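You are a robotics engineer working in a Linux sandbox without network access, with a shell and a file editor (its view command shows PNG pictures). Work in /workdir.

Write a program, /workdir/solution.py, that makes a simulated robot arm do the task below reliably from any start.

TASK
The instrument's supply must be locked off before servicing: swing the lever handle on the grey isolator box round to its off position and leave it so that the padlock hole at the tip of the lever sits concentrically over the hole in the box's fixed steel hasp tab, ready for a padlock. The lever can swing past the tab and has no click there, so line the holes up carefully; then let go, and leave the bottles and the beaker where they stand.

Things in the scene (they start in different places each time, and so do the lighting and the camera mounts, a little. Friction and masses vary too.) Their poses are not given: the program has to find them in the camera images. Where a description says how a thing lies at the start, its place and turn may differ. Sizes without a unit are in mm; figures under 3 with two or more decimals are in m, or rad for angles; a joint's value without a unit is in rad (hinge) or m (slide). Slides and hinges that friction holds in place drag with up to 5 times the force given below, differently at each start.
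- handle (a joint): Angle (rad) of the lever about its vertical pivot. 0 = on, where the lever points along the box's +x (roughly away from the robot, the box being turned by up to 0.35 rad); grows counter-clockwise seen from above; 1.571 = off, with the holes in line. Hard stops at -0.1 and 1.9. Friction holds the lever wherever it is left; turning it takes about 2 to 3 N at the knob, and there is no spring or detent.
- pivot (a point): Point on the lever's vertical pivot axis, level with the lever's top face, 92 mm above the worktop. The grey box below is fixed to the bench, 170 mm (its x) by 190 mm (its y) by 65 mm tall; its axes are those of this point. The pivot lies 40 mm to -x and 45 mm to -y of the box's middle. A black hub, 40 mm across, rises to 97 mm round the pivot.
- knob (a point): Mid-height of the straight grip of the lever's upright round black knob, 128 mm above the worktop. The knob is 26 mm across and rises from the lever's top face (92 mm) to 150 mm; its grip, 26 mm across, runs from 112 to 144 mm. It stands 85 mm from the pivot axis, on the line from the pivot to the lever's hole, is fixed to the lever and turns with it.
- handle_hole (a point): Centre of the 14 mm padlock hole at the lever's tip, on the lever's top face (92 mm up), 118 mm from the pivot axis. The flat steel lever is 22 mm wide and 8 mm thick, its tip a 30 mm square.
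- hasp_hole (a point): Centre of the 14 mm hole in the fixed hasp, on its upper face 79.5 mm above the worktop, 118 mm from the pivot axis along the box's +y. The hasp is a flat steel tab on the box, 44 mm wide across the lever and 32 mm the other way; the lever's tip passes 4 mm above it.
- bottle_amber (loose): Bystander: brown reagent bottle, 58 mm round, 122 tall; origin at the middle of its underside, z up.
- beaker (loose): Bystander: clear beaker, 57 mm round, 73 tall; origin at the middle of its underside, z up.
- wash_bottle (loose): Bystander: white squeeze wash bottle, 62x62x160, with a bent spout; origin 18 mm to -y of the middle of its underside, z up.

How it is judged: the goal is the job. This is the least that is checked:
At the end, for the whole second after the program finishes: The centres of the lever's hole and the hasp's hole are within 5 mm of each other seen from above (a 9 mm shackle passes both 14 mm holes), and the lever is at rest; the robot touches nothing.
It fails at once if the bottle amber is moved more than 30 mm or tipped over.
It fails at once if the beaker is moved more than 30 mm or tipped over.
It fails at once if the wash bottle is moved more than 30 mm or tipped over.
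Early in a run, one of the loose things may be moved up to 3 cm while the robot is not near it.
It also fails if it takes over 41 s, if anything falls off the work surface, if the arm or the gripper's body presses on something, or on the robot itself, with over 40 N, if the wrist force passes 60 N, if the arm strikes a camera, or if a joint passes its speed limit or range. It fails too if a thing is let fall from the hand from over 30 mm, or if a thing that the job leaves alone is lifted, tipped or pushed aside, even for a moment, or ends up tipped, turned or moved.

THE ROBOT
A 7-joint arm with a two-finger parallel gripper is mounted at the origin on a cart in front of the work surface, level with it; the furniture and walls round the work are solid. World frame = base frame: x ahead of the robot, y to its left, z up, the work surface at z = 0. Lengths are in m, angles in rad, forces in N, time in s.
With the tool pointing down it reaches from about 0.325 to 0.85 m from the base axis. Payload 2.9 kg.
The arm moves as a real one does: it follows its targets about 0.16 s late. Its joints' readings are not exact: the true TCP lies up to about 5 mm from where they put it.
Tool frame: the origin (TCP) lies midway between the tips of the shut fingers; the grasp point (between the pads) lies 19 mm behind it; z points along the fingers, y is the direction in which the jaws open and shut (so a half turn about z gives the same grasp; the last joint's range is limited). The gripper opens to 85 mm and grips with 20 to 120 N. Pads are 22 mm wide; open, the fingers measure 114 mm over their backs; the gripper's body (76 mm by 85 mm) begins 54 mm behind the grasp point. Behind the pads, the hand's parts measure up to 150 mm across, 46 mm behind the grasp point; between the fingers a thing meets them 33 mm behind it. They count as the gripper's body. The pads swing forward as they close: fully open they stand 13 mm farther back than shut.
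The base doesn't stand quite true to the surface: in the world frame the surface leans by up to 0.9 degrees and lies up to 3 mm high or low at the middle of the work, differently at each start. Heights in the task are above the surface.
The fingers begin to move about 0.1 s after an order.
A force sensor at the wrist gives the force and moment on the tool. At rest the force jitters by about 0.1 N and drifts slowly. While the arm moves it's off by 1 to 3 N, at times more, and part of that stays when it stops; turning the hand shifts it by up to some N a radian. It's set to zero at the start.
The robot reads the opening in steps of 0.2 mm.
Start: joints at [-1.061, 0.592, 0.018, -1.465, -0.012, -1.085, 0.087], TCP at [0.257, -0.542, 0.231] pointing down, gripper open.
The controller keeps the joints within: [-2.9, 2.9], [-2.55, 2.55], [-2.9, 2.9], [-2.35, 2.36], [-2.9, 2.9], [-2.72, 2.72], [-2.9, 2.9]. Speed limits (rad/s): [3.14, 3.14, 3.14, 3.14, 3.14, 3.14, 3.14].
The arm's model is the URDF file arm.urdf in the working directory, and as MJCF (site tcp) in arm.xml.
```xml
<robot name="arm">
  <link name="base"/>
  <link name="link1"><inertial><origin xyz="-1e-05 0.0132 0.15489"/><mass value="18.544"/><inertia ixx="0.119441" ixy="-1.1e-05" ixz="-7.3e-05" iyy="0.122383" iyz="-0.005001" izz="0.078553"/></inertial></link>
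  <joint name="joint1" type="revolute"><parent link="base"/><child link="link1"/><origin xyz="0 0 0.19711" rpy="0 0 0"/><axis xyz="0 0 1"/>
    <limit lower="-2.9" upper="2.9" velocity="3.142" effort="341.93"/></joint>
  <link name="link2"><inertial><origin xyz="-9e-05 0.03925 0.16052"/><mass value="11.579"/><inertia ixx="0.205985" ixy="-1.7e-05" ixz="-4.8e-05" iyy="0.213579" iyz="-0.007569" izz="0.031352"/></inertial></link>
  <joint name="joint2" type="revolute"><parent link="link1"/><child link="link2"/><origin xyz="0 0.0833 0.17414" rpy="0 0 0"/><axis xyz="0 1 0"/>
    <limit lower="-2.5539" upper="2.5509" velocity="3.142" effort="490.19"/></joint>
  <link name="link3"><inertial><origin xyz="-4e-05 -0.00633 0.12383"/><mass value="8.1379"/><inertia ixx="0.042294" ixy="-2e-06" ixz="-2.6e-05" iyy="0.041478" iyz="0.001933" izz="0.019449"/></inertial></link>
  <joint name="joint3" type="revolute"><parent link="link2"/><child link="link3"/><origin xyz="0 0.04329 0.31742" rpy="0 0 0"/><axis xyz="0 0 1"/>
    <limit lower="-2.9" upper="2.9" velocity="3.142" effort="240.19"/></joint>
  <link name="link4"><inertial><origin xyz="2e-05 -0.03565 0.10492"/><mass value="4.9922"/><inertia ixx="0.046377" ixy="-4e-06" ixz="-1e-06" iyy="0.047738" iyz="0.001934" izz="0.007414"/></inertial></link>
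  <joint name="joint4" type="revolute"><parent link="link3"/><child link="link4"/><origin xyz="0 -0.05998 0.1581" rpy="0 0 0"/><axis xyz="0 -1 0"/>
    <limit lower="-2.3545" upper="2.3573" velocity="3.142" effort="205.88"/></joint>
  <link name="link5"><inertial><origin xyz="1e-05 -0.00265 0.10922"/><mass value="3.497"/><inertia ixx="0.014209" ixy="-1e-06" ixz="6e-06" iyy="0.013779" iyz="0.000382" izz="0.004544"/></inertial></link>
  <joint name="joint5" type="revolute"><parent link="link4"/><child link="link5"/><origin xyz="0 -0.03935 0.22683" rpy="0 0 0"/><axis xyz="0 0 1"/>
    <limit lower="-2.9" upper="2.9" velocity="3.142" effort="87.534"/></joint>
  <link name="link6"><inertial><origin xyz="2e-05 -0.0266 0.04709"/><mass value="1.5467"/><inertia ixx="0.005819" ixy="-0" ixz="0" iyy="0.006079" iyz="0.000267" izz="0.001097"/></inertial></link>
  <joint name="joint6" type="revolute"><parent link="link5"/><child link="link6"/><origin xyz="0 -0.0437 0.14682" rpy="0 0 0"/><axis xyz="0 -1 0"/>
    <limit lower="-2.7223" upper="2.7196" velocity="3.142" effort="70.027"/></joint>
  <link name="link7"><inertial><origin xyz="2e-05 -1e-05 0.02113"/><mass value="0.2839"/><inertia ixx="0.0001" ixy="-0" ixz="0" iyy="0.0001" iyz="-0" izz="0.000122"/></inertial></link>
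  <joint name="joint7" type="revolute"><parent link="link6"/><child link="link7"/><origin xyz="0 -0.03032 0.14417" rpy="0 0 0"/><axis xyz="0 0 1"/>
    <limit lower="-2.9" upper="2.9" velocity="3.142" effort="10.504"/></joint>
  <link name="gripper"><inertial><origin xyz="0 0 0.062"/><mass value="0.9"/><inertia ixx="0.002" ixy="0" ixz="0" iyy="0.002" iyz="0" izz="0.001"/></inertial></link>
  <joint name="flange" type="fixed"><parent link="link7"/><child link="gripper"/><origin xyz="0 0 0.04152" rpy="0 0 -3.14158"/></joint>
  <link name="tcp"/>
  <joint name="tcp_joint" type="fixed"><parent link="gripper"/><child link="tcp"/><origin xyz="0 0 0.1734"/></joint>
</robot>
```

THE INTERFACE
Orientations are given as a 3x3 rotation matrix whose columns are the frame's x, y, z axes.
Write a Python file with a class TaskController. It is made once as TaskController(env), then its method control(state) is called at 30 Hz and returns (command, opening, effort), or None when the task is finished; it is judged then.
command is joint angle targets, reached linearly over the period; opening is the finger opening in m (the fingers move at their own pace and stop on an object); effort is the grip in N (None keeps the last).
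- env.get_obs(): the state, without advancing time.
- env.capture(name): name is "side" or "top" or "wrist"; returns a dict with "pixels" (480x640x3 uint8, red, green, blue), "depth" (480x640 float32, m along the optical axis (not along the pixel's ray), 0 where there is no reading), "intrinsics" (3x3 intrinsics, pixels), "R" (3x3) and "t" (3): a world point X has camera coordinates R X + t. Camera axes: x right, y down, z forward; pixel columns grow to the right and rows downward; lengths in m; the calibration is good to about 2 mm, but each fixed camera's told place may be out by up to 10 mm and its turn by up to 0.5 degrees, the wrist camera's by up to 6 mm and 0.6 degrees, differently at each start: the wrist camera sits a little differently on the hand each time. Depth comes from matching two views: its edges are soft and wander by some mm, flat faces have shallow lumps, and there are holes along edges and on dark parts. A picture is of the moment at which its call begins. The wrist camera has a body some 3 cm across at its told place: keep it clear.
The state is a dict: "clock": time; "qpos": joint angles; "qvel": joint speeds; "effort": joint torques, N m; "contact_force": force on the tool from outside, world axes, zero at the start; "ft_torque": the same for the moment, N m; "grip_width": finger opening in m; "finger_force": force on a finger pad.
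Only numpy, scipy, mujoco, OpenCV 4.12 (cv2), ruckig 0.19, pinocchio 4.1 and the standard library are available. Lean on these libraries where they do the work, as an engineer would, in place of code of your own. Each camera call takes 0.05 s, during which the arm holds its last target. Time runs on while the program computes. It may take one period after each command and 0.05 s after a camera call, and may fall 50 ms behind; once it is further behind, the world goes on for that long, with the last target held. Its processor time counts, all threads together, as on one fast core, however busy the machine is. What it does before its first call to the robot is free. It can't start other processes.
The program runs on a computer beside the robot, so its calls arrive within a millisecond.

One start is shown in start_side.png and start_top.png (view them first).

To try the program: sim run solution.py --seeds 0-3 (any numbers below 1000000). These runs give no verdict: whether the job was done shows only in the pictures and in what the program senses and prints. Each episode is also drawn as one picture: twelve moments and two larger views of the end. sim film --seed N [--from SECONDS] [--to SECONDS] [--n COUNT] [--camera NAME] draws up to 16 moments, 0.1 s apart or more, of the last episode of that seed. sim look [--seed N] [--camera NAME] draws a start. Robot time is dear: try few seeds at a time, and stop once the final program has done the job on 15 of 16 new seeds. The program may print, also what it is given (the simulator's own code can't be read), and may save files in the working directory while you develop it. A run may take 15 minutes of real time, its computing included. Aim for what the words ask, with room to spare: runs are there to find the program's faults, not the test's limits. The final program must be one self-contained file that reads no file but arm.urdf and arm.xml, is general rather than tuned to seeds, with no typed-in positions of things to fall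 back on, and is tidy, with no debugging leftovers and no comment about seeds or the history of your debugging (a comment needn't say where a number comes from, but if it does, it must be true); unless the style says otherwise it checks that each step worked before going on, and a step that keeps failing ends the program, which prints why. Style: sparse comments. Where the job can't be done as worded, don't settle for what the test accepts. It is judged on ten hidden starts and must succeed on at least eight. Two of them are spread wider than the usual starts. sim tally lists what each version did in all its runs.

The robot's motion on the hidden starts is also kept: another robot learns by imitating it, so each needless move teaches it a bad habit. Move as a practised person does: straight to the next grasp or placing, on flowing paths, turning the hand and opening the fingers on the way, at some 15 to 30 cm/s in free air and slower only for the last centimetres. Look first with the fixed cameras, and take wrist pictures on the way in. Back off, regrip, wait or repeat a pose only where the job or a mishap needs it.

View /workdir/start_side.png

View /workdir/start_top.png

```bash
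cd /workdir; ls -la; cat arm.xml; sim --help; nproc; python -c "import matplotlib; print(matplotlib.__version__)"
```

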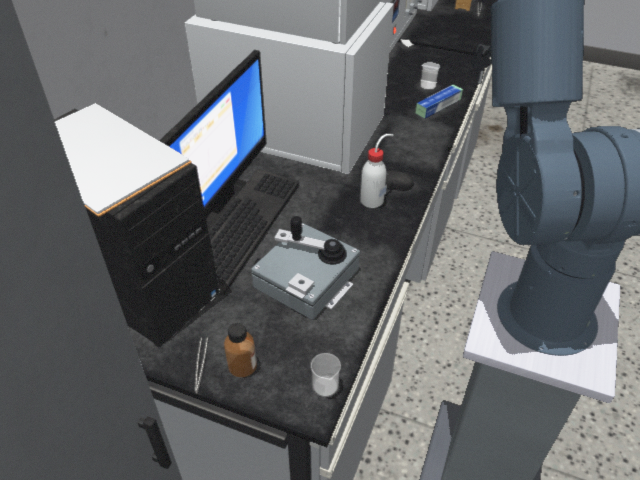

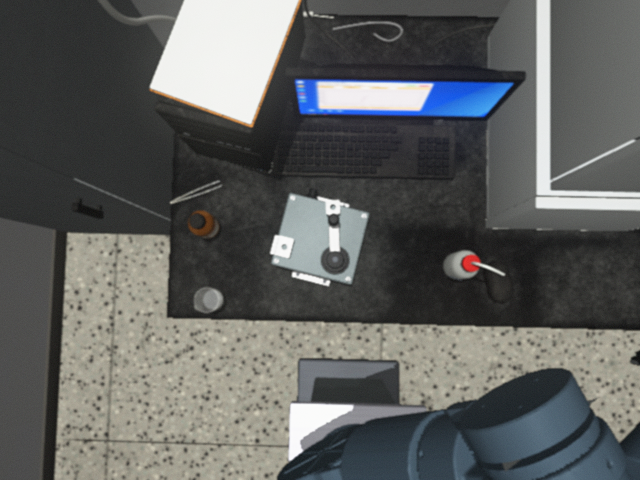

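```text
total 968
drwxr-xr-x  3 agent agent   4096 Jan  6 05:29 .
drwxr-xr-x 23 root  root    4096 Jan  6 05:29 ..
-rw-r--r--  1 agent agent   3506 Jan  1  1970 arm.urdf
-rw-r--r--  1 agent agent   2439 Jan  1  1970 arm.xml
drwxr-xr-x  2 agent agent   4096 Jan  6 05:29 pics
-rw-r--r--  1 agent agent 490289 Jan  1  1970 start_side.png
-rw-r--r--  1 agent agent 475202 Jan  1  1970 start_top.png
<mujoco model="arm">
  <compiler angle="radian" eulerseq="XYZ"/>
  <worldbody>
    <body name="link1" pos="0 0 0.19711" euler="0 0 0">
      <joint name="joint1" axis="0 0 1" range="-2.9 2.9" armature="8.77"/>
      <inertial pos="-1e-05 0.0132 0.15489" mass="18.544" fullinertia="0.119441 0.122383 0.078553 -1.1e-05 -7.3e-05 -0.005001"/>
      <body name="link2" pos="0 0.0833 0.17414" euler="0 0 0">
        <joint name="joint2" axis="0 1 0" range="-2.5539 2.5509" armature="25.7"/>
        <inertial pos="-9e-05 0.03925 0.16052" mass="11.579" fullinertia="0.205985 0.213579 0.031352 -1.7e-05 -4.8e-05 -0.007569"/>
        <body name="link3" pos="0 0.04329 0.31742" euler="0 0 0">
          <joint name="joint3" axis="0 0 1" range="-2.9 2.9" armature="4.81"/>
          <inertial pos="-4e-05 -0.00633 0.12383" mass="8.1379" fullinertia="0.042294 0.041478 0.019449 -2e-06 -2.6e-05 0.001933"/>
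          <body name="link4" pos="0 -0.05998 0.1581" euler="0 0 0">
            <joint name="joint4" axis="0 -1 0" range="-2.3545 2.3573" armature="4.63"/>
            <inertial pos="2e-05 -0.03565 0.10492" mass="4.9922" fullinertia="0.046377 0.047738 0.007414 -4e-06 -1e-06 0.001934"/>
            <body name="link5" pos="0 -0.03935 0.22683" euler="0 0 0">
              <joint name="joint5" axis="0 0 1" range="-2.9 2.9" armature="0.949"/>
              <inertial pos="1e-05 -0.00265 0.10922" mass="3.497" fullinertia="0.014209 0.013779 0.004544 -1e-06 6e-06 0.000382"/>
              <body name="link6" pos="0 -0.0437 0.14682" euler="0 0 0">
                <joint name="joint6" axis="0 -1 0" range="-2.7223 2.7196" armature="0.903"/>
                <inertial pos="2e-05 -0.0266 0.04709" mass="1.5467" fullinertia="0.005819 0.006079 0.001097 -0 0 0.000267"/>
                <body name="link7" pos="0 -0.03032 0.14417" euler="0 0 0">
                  <joint name="joint7" axis="0 0 1" range="-2.9 2.9" armature="0.0408"/>
                  <inertial pos="2e-05 -1e-05 0.02113" mass="0.2839" fullinertia="0.0001 0.0001 0.000122 -0 0 -0"/>
                  <body name="gripper" pos="0 0 0.04152" euler="0 0 -3.14158">
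                    <inertial pos="0 0 0.062" mass="0.9" diaginertia="0.002 0.002 0.001"/>
                    <site name="tcp" pos="0 0 0.1734"/>
                  </body>
                </body>
              </body>
            </body>
          </body>
        </body>
      </body>
    </body>
  </worldbody>
</mujoco>usage: sim [-h] {run,look,film,tally} ...

positional arguments:
  {run,look,film,tally}

options:
  -h, --help            show this help message and exit
4
Traceback (most recent call last):
  File "<string>", line 1, in <module>
    import matplotlib; print(matplotlib.__version__)
    ^^^^^^^^^^^^^^^^^
ModuleNotFoundError: No module named 'matplotlib'
```

```bash
cd /workdir; sim run --help; sim look --help; sim film --help; sim tally; ls pics
mkdir -p dev; cat > dev/grab.py <<'E'
import numpy as np, pickle, time
class TaskController:
    def __init__(s, env):
        d={n:env.capture(n) for n in ("top","side","wrist")}
        d['obs']=env.get_obs()
        pickle.dump(d,open('/workdir/dev/g_%d.pkl'%(time.time()*1000),'wb'))
        np.set_printoptions(precision=4,suppress=True)
        for n in ("top","side","wrist"):
            c=d[n];print(n,c['intrinsics'].ravel(),c['R'].ravel(),-c['R'].T@c['t'])
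        print(d['obs'])
    def control(s,st): return None
E
sim run dev/grab.py --seeds 0-5; ls dev pics
```

```text
usage: sim run [-h] [--seeds SEEDS] [--film] program

positional arguments:
  program

options:
  -h, --help     show this help message and exit
  --seeds SEEDS
  --film
usage: sim look [-h] [--seed SEED] [--camera CAMERA]

options:
  -h, --help       show this help message and exit
  --seed SEED
  --camera CAMERA
usage: sim film [-h] [--seed SEED] [--from START] [--to STOP] [--n N]
                [--camera CAMERA]

options:
  -h, --help       show this help message and exit
  --seed SEED
  --from START
  --to STOP
  --n N
  --camera CAMERA
no runs yet
seed 0: ran (1.45 s)
  peaks (forces smoothed over 0.04 s; joint_speed as a share of its limit): {'wrist_N': 0.29, 'joint_speed': 0.0}
  printed:
    top [607.3522   0.     316.1633   0.     607.3522 247.3997   0.       0.
       1.    ] [-0.0002 -1.     -0.0071 -0.998   0.0006 -0.0639  0.0639  0.0071 -0.9979] [0.4392 0.0947 1.4168]
    side [594.944    0.     324.343    0.     594.944  242.5429   0.       0.
       1.    ] [-0.9352 -0.354  -0.0104 -0.2426  0.6618 -0.7094  0.258  -0.6609 -0.7048] [0.1576 0.9534 1.0334]
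    wrist [500.6604   0.     313.5472   0.     500.6604 238.7187   0.       0.
       1.    ] [-0.9035 -0.4285 -0.0007 -0.4113  0.8667  0.2822 -0.1203  0.2552 -0.9594] [ 0.2808 -0.6083  0.3663]
    {'clock': 0.15, 'qpos': array([-1.0612,  0.6018,  0.0201, -1.4646, -0.0105, -1.0849,  0.0872]), 'qvel': array([-0.0031,  0.0008, -0.0029,  0.0003,  0.    ,  0.0006,  0.0001]), 'effort': array([ -0.8337, -81.2886,  -7.1813,  39.6986,  -1.792 ,  -0.067 ,
            -0.0057]), 'contact_force': array([ 0.2441,  0.131 , -0.1222]), 'ft_torque': array([ 0.0064, -0.0298, -0.0036]), 'finger_force': 0.0, 'grip_width': 0.085405}
seed 1: ran (1.45 s)
  peaks (forces smoothed over 0.04 s; joint_speed as a share of its limit): {'wrist_N': 0.62, 'joint_speed': 0.0}
  printed:
    top [607.3522   0.     316.1633   0.     607.3522 247.3997   0.       0.
       1.    ] [-0.0191 -0.9998  0.0042 -0.9994  0.019  -0.0276  0.0276 -0.0048 -0.9996] [0.4511 0.0985 1.4071]
    side [594.944    0.     324.343    0.     594.944  242.5429   0.       0.
       1.    ] [-0.9425 -0.334   0.0086 -0.2429  0.6672 -0.7041  0.2294 -0.6658 -0.71  ] [0.188  0.9674 1.0503]
    wrist [500.6604   0.     313.5472   0.     500.6604 238.7187   0.       0.
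       1.    ] [-0.9036 -0.4284 -0.0001 -0.4102  0.8652  0.2883 -0.1234  0.2605 -0.9575] [ 0.2794 -0.606   0.3638]
    {'clock': 0.15, 'qpos': array([-1.0614,  0.6018,  0.02  , -1.4714, -0.0105, -1.0849,  0.0872]), 'qvel': array([-0.006 ,  0.0057, -0.0031, -0.0035, -0.0011, -0.0015,  0.    ]), 'effort': array([  0.5645, -81.3298,  -6.7694,  22.6096,  -1.7361,  -0.0936,
            -0.001 ]), 'contact_force': array([0.2721, 0.1864, 0.2511]), 'ft_torque': array([ 0.0032, -0.0288, -0.0103]), 'finger_force': 0.0, 'grip_width': 0.085405}
seed 2: ran (1.45 s)
  peaks (forces smoothed over 0.04 s; joint_speed as a share of its limit): {'wrist_N': 0.15, 'joint_speed': 0.0}
  printed:
    top [607.3522   0.     316.1633   0.     607.3522 247.3997   0.       0.
       1.    ] [-0.03   -0.9994 -0.0163 -0.9973  0.031  -0.0658  0.0663  0.0142 -0.9977] [0.4196 0.0729 1.4388]
    side [594.944    0.     324.343    0.     594.944  242.5429   0.       0.
       1.    ] [-0.9335 -0.3574 -0.0281 -0.238   0.6765 -0.6969  0.2681 -0.6439 -0.7166] [0.1784 0.9531 1.0504]
    wrist [500.6604   0.     313.5472   0.     500.6604 238.7187   0.       0.
       1.    ] [-0.9035 -0.4286 -0.0008 -0.4117  0.8674  0.2794 -0.1191  0.2528 -0.9602] [ 0.2795 -0.6059  0.37  ]
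    {'clock': 0.15, 'qpos': array([-1.0612,  0.592 ,  0.02  , -1.4714, -0.0105, -1.0849,  0.0872]), 'qvel': array([-0.0014, -0.001 , -0.0007,  0.0002, -0.001 ,  0.0007,  0.0011]), 'effort': array([  -0.8035, -125.5546,   -7.1746,   22.7945,   -1.7953,   -0.0567,
              0.    ]), 'contact_force': array([ 0.001 ,  0.0413, -0.039 ]), 'ft_torque': array([ 0.0156, -0.0159, -0.0122]), 'finger_force': 0.0, 'grip_width': 0.085405}
seed 3: ran (1.45 s)
  peaks (forces smoothed over 0.04 s; joint_speed as a share of its limit): {'wrist_N': 0.31, 'joint_speed': 0.0}
  printed:
    top [607.3522   0.     316.1633   0.     607.3522 247.3997   0.       0.
       1.    ] [-0.0123 -0.9999 -0.0053 -0.998   0.0126 -0.0625  0.0626  0.0046 -0.998 ] [0.4169 0.0815 1.4302]
    side [594.944    0.     324.343    0.     594.944  242.5429   0.       0.
       1.    ] [-0.9157 -0.4019  0.0058 -0.2882  0.6465 -0.7064  0.2802 -0.6485 -0.7078] [0.1414 0.9588 1.0363]
    wrist [500.6604   0.     313.5472   0.     500.6604 238.7187   0.       0.
       1.    ] [-0.9035 -0.4287 -0.0008 -0.4115  0.8666  0.2822 -0.1203  0.2553 -0.9593] [ 0.2809 -0.6082  0.3662]
    {'clock': 0.15, 'qpos': array([-1.0611,  0.6019,  0.0202, -1.4646, -0.0104, -1.0849,  0.0872]), 'qvel': array([-0.0029,  0.0006, -0.0023,  0.0003, -0.0008,  0.0009, -0.0003]), 'effort': array([ -1.6125, -82.0799,  -7.609 ,  39.5134,  -1.8042,  -0.1104,
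            -0.0042]), 'contact_force': array([ 0.1746, -0.0418, -0.1575]), 'ft_torque': array([-0.0046, -0.0356,  0.0098]), 'finger_force': 0.0, 'grip_width': 0.085405}
seed 4: ran (1.45 s)
  peaks (forces smoothed over 0.04 s; joint_speed as a share of its limit): {'wrist_N': 0.3, 'joint_speed': 0.0}
  printed:
    top [607.3522   0.     316.1633   0.     607.3522 247.3997   0.       0.
       1.    ] [-0.0355 -0.9993  0.0088 -0.9977  0.0349 -0.0579  0.0576 -0.0108 -0.9983] [0.449  0.0987 1.4048]
    side [594.944    0.     324.343    0.     594.944  242.5429   0.       0.
       1.    ] [-0.9206 -0.3893  0.0299 -0.2922  0.636  -0.7142  0.2591 -0.6663 -0.6993] [0.1731 0.9692 1.0514]
    wrist [500.6604   0.     313.5472   0.     500.6604 238.7187   0.       0.
       1.    ] [-0.9036 -0.4283 -0.0007 -0.4111  0.8668  0.2822 -0.1203  0.2553 -0.9594] [ 0.2807 -0.6083  0.3663]
    {'clock': 0.15, 'qpos': array([-1.0614,  0.6019,  0.02  , -1.4646, -0.0105, -1.0849,  0.0872]), 'qvel': array([-0.0047,  0.0006, -0.0034, -0.0003, -0.0011, -0.0012,  0.0004]), 'effort': array([  0.4712, -81.6778,  -6.8767,  39.5974,  -1.7454,  -0.0878,
             0.0011]), 'contact_force': array([ 0.4911, -0.0785,  0.225 ]), 'ft_torque': array([-0.0082, -0.0174, -0.0065]), 'finger_force': 0.0, 'grip_width': 0.085405}
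seed 5: ran (1.45 s)
  peaks (forces smoothed over 0.04 s; joint_speed as a share of its limit): {'wrist_N': 0.66, 'joint_speed': 0.0}
  printed:
    top [607.3522   0.     316.1633   0.     607.3522 247.3997   0.       0.
       1.    ] [-0.0226 -0.9997 -0.0104 -0.9971  0.0233 -0.0728  0.073   0.0087 -0.9973] [0.4127 0.076  1.4315]
    side [594.944    0.     324.343    0.     594.944  242.5429   0.       0.
       1.    ] [-0.9413 -0.3368 -0.0212 -0.2313  0.6898 -0.686   0.2457 -0.6408 -0.7273] [0.184  0.9425 1.0455]
    wrist [500.6604   0.     313.5472   0.     500.6604 238.7187   0.       0.
       1.    ] [-0.9035 -0.4287 -0.0002 -0.4105  0.8651  0.2883 -0.1234  0.2605 -0.9575] [ 0.2796 -0.606   0.3638]
    {'clock': 0.15, 'qpos': array([-1.0611,  0.6018,  0.0201, -1.4714, -0.0104, -1.0849,  0.0872]), 'qvel': array([-0.0041,  0.0064, -0.003 , -0.0034, -0.0001, -0.0011, -0.0005]), 'effort': array([ -0.7931, -80.8794,  -7.0858,  22.6928,  -1.7924,   0.0081,
             0.0059]), 'contact_force': array([ 0.2144, -0.1967,  0.3355]), 'ft_torque': array([ 0.0138, -0.0316,  0.0002]), 'finger_force': 0.0, 'grip_width': 0.085405}
6 run
dev:
g_1799213371540.pkl
g_1799213371629.pkl
g_1799213371681.pkl
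g_1799213371754.pkl
g_1799213375957.pkl
g_1799213376013.pkl
grab.py

pics:
```

```bash
cd /workdir; cat > dev/v.py <<'E'
import numpy as np,pickle,glob,cv2
rows=[]
for f in sorted(glob.glob('dev/g_*.pkl')):
    d=pickle.load(open(f,'rb'));c=d['top']
    v,u=np.mgrid[:480,:640];K=c['intrinsics'];z=c['depth']
    P=(np.dstack([(u-K[0,2])/K[0,0]*z,(v-K[1,2])/K[1,1]*z,z])-c['t'])@c['R']
    h=cv2.applyColorMap(np.clip(P[...,2]/0.16*255,0,255).astype(np.uint8),cv2.COLORMAP_TURBO);h[z==0]=0
    s=np.s_[140:340,170:510]
    rows.append(cv2.resize(np.hstack([c['pixels'][s][...,::-1],h[s]]),None,fx=2,fy=2,interpolation=cv2.INTER_CUBIC))
cv2.imwrite('dev/a.png',np.vstack(rows[:3]));cv2.imwrite('dev/b.png',np.vstack(rows[3:]))
cv2.imwrite('dev/c.png',d['wrist']['pixels'][...,::-1])
E
python dev/v.py; ls pics
```

View /workdir/dev/a.png

View /workdir/dev/b.png

View /workdir/dev/c.png

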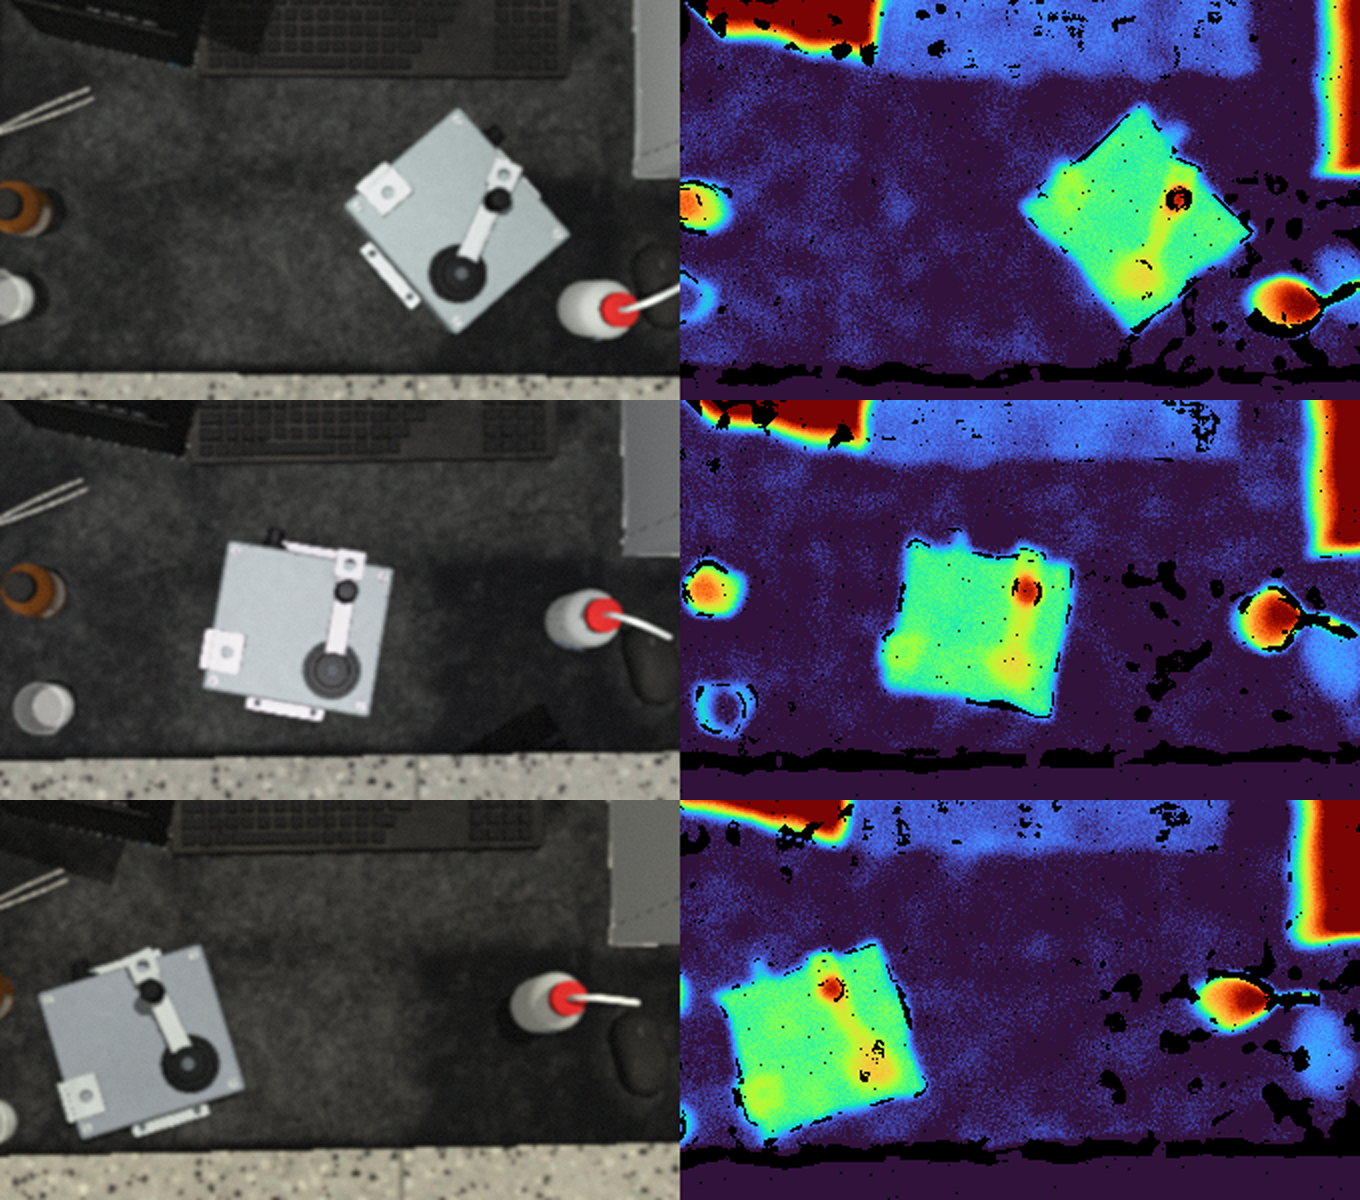

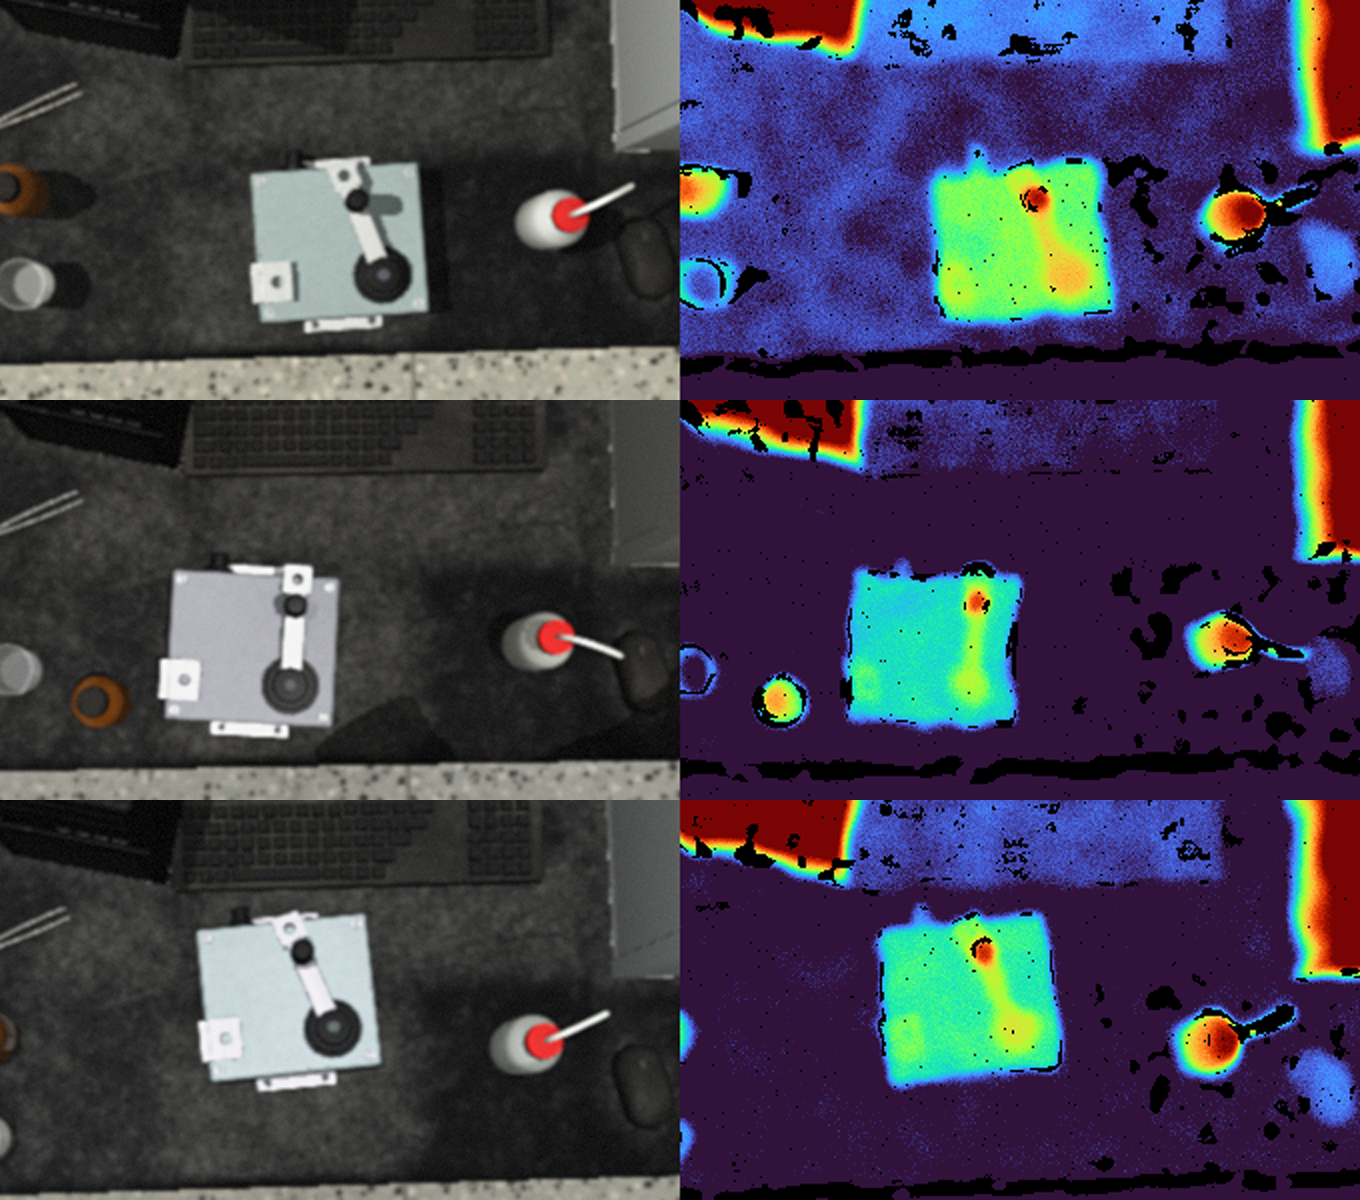

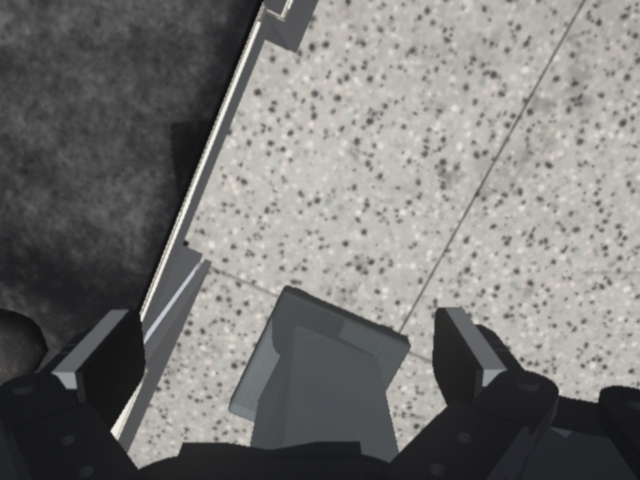

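```bash
cd /workdir; cat > dev/v2.py <<'E'
import numpy as np,pickle,glob,cv2,mujoco
np.set_printoptions(precision=4,suppress=True)
m=mujoco.MjModel.from_xml_path('arm.xml');D=mujoco.MjData(m)
def cloud(c):
    v,u=np.mgrid[:480,:640];K=c['intrinsics'];z=c['depth']
    return ((np.dstack([(u-K[0,2])/K[0,0]*z,(v-K[1,2])/K[1,1]*z,z])-c['t'])@c['R'])[z>0]
ims=[];ws=[]
for f in sorted(glob.glob('dev/g_*.pkl')):
    d=pickle.load(open(f,'rb'))
    D.qpos[:]=d['obs']['qpos'];mujoco.mj_kinematics(m,D);p=D.site_xpos[0];R=D.site_xmat[0].reshape(3,3)
    c=d['wrist'];print(p,R[:,0],R.T@(-c['R'].T@c['t']-p),(c['R']@R).ravel())
    P=np.vstack([cloud(d['top']),cloud(d['side'])])
    H=np.full((250,400),-.1);i=((1.0-P[:,0])/.004).astype(int);j=((.8-P[:,1])/.004).astype(int);k=(i>=0)&(i<250)&(j>=0)&(j<400)
    np.maximum.at(H,(i[k],j[k]),P[k,2])
    im=cv2.resize(cv2.applyColorMap(np.clip(H/.5*255,0,255).astype(np.uint8),cv2.COLORMAP_TURBO),None,fx=2,fy=2)
    im[::50]=128;im[:,::50]=128;ims.append(im)
    z=c['depth'];ws.append(np.hstack([np.clip((c['pixels'][280:,:,::-1]/255.)**.5*255,0,255).astype(np.uint8),cv2.applyColorMap(np.clip(z[280:]/.25*255,0,255).astype(np.uint8),cv2.COLORMAP_TURBO)]))
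cv2.imwrite('dev/a.png',np.vstack([np.hstack(ims[:2]),np.hstack(ims[2:4])]));cv2.imwrite('dev/b.png',np.vstack(ws))
E
python dev/v2.py
```

View /workdir/dev/a.png

View /workdir/dev/b.png

```text
[ 0.2579 -0.5405  0.2252] [ 0.4295 -0.903  -0.0098] [ 0.0697  0.0082 -0.1418] [-0.0011  1.     -0.0006 -0.9621 -0.0012 -0.2728 -0.2728  0.0003  0.9621]
[ 0.258  -0.5404  0.2251] [ 0.4297 -0.9029 -0.0098] [ 0.0697  0.0082 -0.1418] [-0.0011  1.     -0.0006 -0.9621 -0.0012 -0.2728 -0.2728  0.0003  0.9621]
[ 0.2559 -0.5374  0.223 ] [ 0.4293 -0.903  -0.0165] [ 0.0697  0.0082 -0.142 ] [-0.001   1.     -0.0006 -0.9622 -0.0012 -0.2724 -0.2724  0.0003  0.9622]
[ 0.2567 -0.5386  0.2289] [ 0.4295 -0.903  -0.0067] [ 0.0697  0.0082 -0.1416] [-0.001   1.     -0.0005 -0.962  -0.0012 -0.273  -0.273   0.0002  0.962 ]
[ 0.2561 -0.5373  0.223 ] [ 0.4296 -0.9029 -0.0165] [ 0.0697  0.0082 -0.142 ] [-0.0011  1.     -0.0006 -0.9622 -0.0012 -0.2724 -0.2724  0.0003  0.9622]
[ 0.2577 -0.5405  0.2252] [ 0.4293 -0.9031 -0.0098] [ 0.0697  0.0082 -0.1418] [-0.001   1.     -0.0006 -0.9621 -0.0011 -0.2728 -0.2728  0.0003  0.9621]
```

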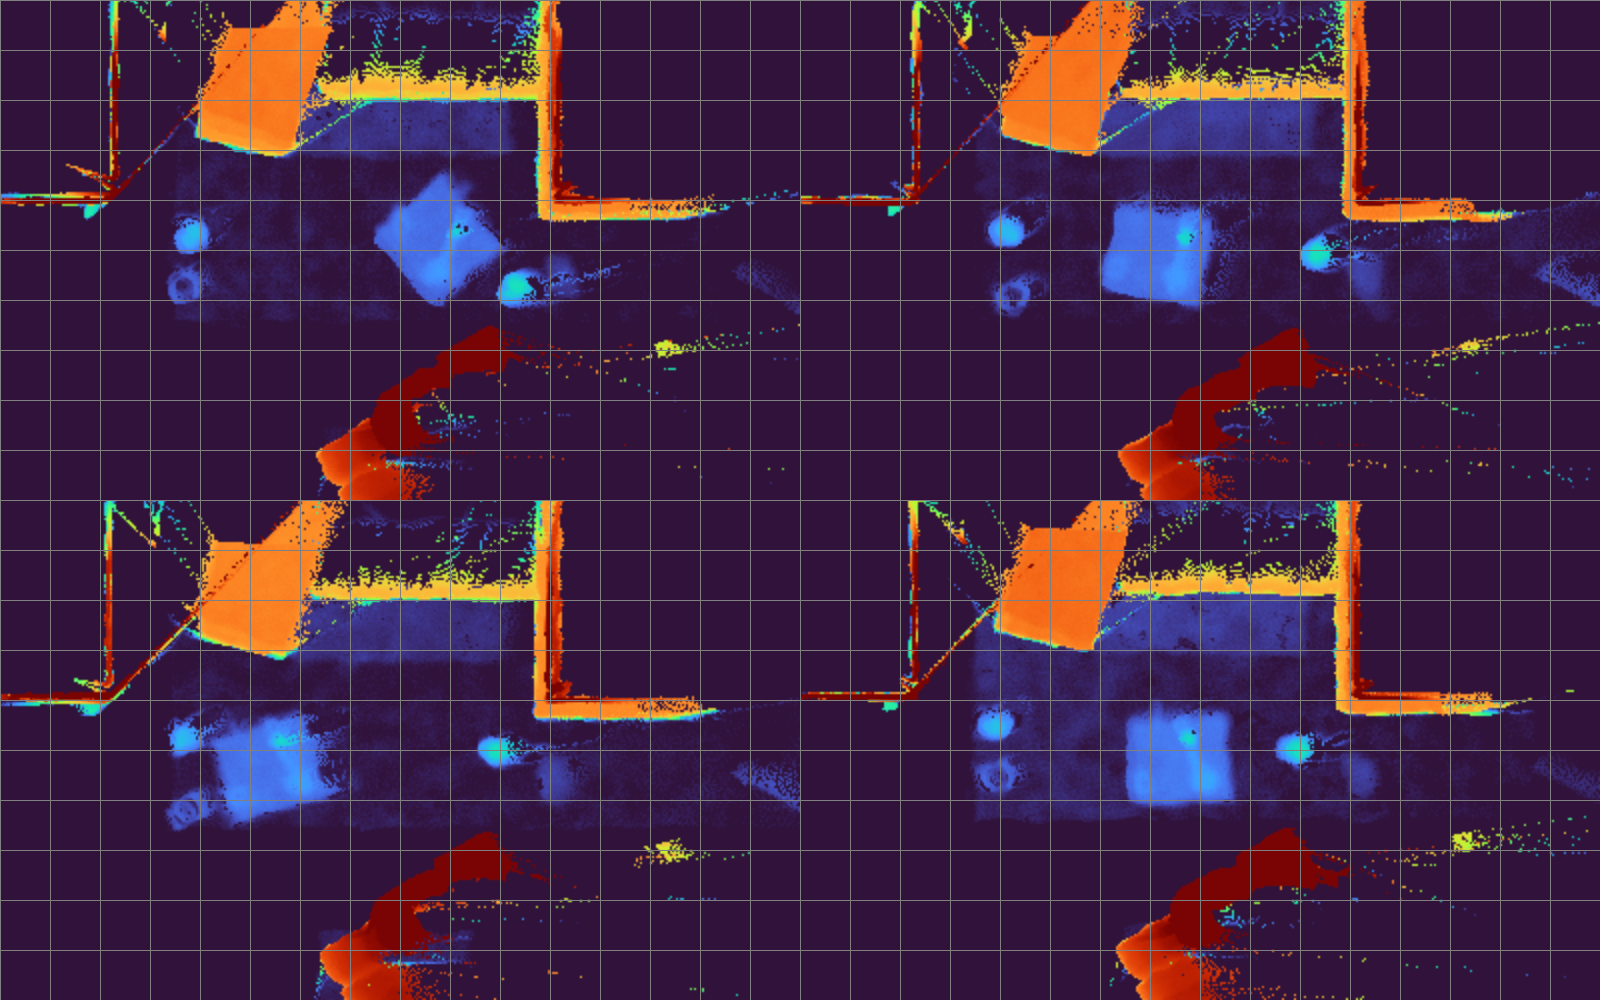

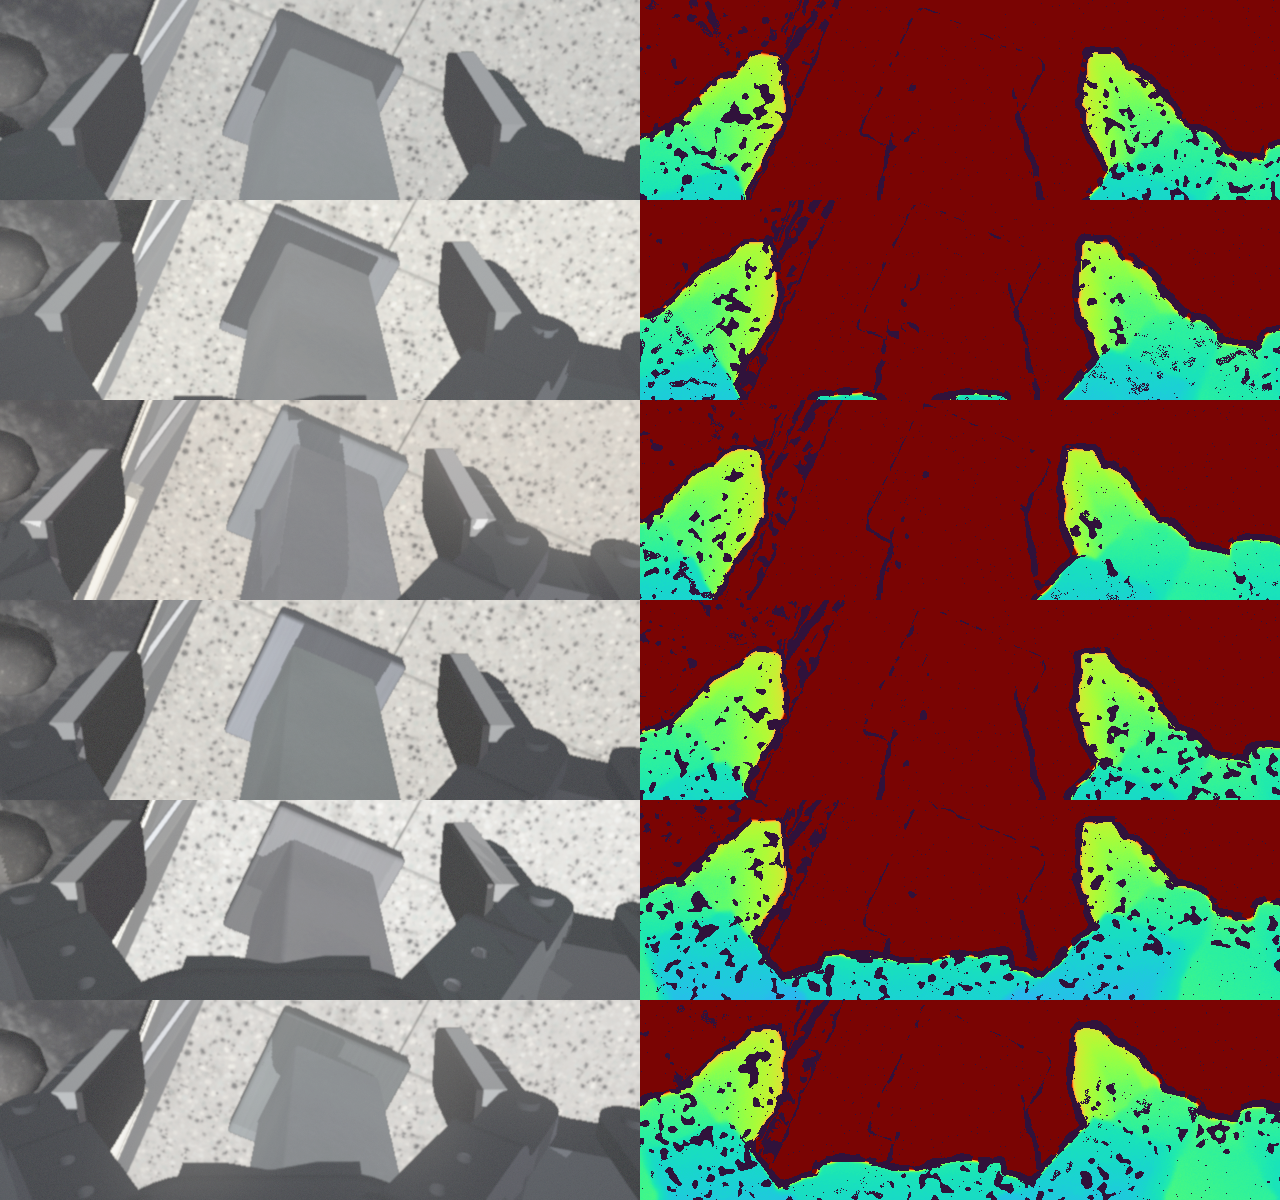

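```bash
cd /workdir; cat > dev/base.py <<'E'
import cv2, mujoco, numpy as np
from scipy.spatial.transform import Rotation
DT=1/30
def rot_z(a):
    c,s=np.cos(a),np.sin(a); return np.array([[c,-s,0],[s,c,0],[0,0,1.]])
def hand_rotation(yaw): return rot_z(yaw)@np.diag([1.,-1,-1])
class Arm:
    def __init__(s):
        s.m=mujoco.MjModel.from_xml_path('/workdir/arm.xml'); s.d=mujoco.MjData(s.m)
    def fk(s,q):
        s.d.qpos[:]=q; mujoco.mj_kinematics(s.m,s.d); return s.d.site_xpos[0].copy(),s.d.site_xmat[0].reshape(3,3).copy()
    def ik(s,p,R,q):
        q=q.copy();J=np.zeros((6,7));free=[0,1,3,4,5,6]
        for _ in range(20):
            p0,R0=s.fk(q);e=np.r_[p-p0,cv2.Rodrigues(R@R0.T)[0].ravel()]
            if np.abs(e).max()<1e-6:break
            mujoco.mj_comPos(s.m,s.d);mujoco.mj_jacSite(s.m,s.d,J[:3],J[3:],0)
            q[free]+=np.linalg.solve(J[:,free],e)
        return q
def cloud(c):
    v,u=np.mgrid[:480,:640];K=c['intrinsics'];z=c['depth']
    return (np.dstack([(u-K[0,2])/K[0,0]*z,(v-K[1,2])/K[1,1]*z,z])-c['t'])@c['R']
def proj(c,X):
    Y=(X@c['R'].T+c['t'])@c['intrinsics'].T; return Y[...,:2]/Y[...,2:]
def coarse(c):
    P=cloud(c);ok=c['depth']>0;r=np.hypot(P[...,0],P[...,1]);reach=ok&(r>.3)&(r<.8)
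    z0=np.median(P[reach&(abs(P[...,2])<.03),2]);h=P[...,2]-z0
    m=cv2.morphologyEx((reach&(h>.04)&(h<.17)).astype(np.uint8),cv2.MORPH_CLOSE,np.ones((5,5)))
    m=cv2.morphologyEx(m,cv2.MORPH_OPEN,cv2.getStructuringElement(cv2.MORPH_RECT,(1,1)))
    dt=cv2.distanceTransform(m,cv2.DIST_L2,5);v,u=np.unravel_index(dt.argmax(),dt.shape);mid=P[v-3:v+4,u-3:u+4][ok[v-3:v+4,u-3:u+4]].mean(0)
    pts=P[(m>0)&ok&(np.linalg.norm(P[...,:2]-mid[:2],axis=2)<.135)][:,:2]
    (cx,cy),_,a=cv2.minAreaRect(pts.astype(np.float32))
    g=cv2.GaussianBlur(c['pixels'].mean(2),(0,0),2)
    def val(X):
        u,v=proj(c,X).round().astype(int);return g[v,u]
    yaw=min([np.radians(a)+k*np.pi/2 for k in range(-2,2)],key=lambda y:val(np.r_[cx,cy,z0]+rot_z(y)@[-.04,-.045,.09]))
    piv=np.r_[cx,cy,z0]+rot_z(yaw)@[-.04,-.045,0]
    ang=min(np.arange(-.1,.6,.02),key=lambda t:val(piv+rot_z(yaw+t)@[.085,0,.14]))
    return piv,yaw,ang
E
cat dev/base.py > dev/hover.py; cat >> dev/hover.py <<'E'
import pickle,time
class TaskController:
    def __init__(s,env):
        s.env=env;s.arm=Arm();s.g=s.run()
    def control(s,st):
        s.st=st;return next(s.g,None)
    def run(s):
        env=s.env;top=env.capture('top');D=dict(top=top,w=[(env.capture('wrist'),s.st)],log=[])
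        piv,yaw,ang=coarse(top);print(piv,yaw,ang);D['est']=(piv,yaw,ang)
        q=s.st['qpos'].copy();p,R=s.arm.fk(q);y0=np.arctan2(R[1,0],R[0,0])
        goal=piv+rot_z(yaw+ang)@[.085,0,.175]
        B=np.array([p,[goal[0]-.15,goal[1]-.12,.3],[goal[0],goal[1],.3],goal]);N=100
        for i in range(1,N+21):
            t=min(i/N,1);u=t**3*(10-15*t+6*t*t)
            x=np.array([(1-u)**3,3*u*(1-u)**2,3*u*u*(1-u),u**3])@B
            q=s.arm.ik(x,hand_rotation(y0+(yaw+ang-y0)*min(1,u*1.3)),q)
            D['log'].append((q,s.st));yield q,.085,20
            if i in(58,72,119):D['w'].append((env.capture('wrist'),s.st))
        N=60
        for i in range(1,N+21):
            t=min(i/N,1);u=t**3*(10-15*t+6*t*t);a=yaw+ang+(1.57-ang)*u
            q=s.arm.ik(piv+rot_z(a)@[.085,0,.175],hand_rotation(a),q)
            D['log'].append((q,s.st));yield q,.026,20
            if i in(40,79):D['w'].append((env.capture('wrist'),s.st))
        pickle.dump(D,open('/workdir/dev/h_%.3f.pkl'%piv[1],'wb'))
E
cat > dev/t.py <<'E'
from base import *
import pickle,glob
for f in sorted(glob.glob('dev/g_*.pkl')):
    d=pickle.load(open(f,'rb'));print(coarse(d['top']))
    for n in('top','side'):
        P=cloud(d[n]);k=(d[n]['depth']>0)&(P[...,0]>.38)&(P[...,0]<.53)&(P[...,1]<-.15)&(P[...,1]>-.4)&(P[...,2]<.3);print(np.sort(P[k,2])[[-30,-5,-1]])
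E
python dev/t.py
```

```text
(array([ 0.46563069, -0.07660296,  0.00083195]), np.float64(-0.8673948959901705), np.float64(0.40000000000000013))
[0.16131252 0.16415193 0.16607157]
[0.13789157 0.14361671 0.1443139 ]
(array([0.45093437, 0.04732494, 0.00098506]), np.float64(-0.19863919359655768), np.float64(-0.08))
[0.16057465 0.16276134 0.16756476]
[0.15712991 0.16244678 0.16341094]
(array([0.52049009, 0.24165585, 0.00126688]), np.float64(1.8389342543702731), np.float64(-0.1))
[0.16141493 0.16565042 0.16652944]
[0.15155043 0.15758269 0.15941016]
(array([ 0.44521284, -0.00728471,  0.00593659]), np.float64(0.01459465436555494), np.float64(0.3600000000000001))
[0.16448695 0.1673427  0.17079667]
[0.14335056 0.14909354 0.15039766]
(array([ 0.52018297,  0.09499077, -0.01407858]), np.float64(1.51168959692946), np.float64(0.3600000000000001))
[0.14229964 0.14667383 0.14933654]
[0.14919066 0.1539944  0.15542093]
(array([ 0.51439521,  0.04203963, -0.00304189]), np.float64(0.07458616228681886), np.float64(0.32000000000000006))
[0.15806409 0.16201942 0.16571895]
[0.14886423 0.15310426 0.15681059]
```

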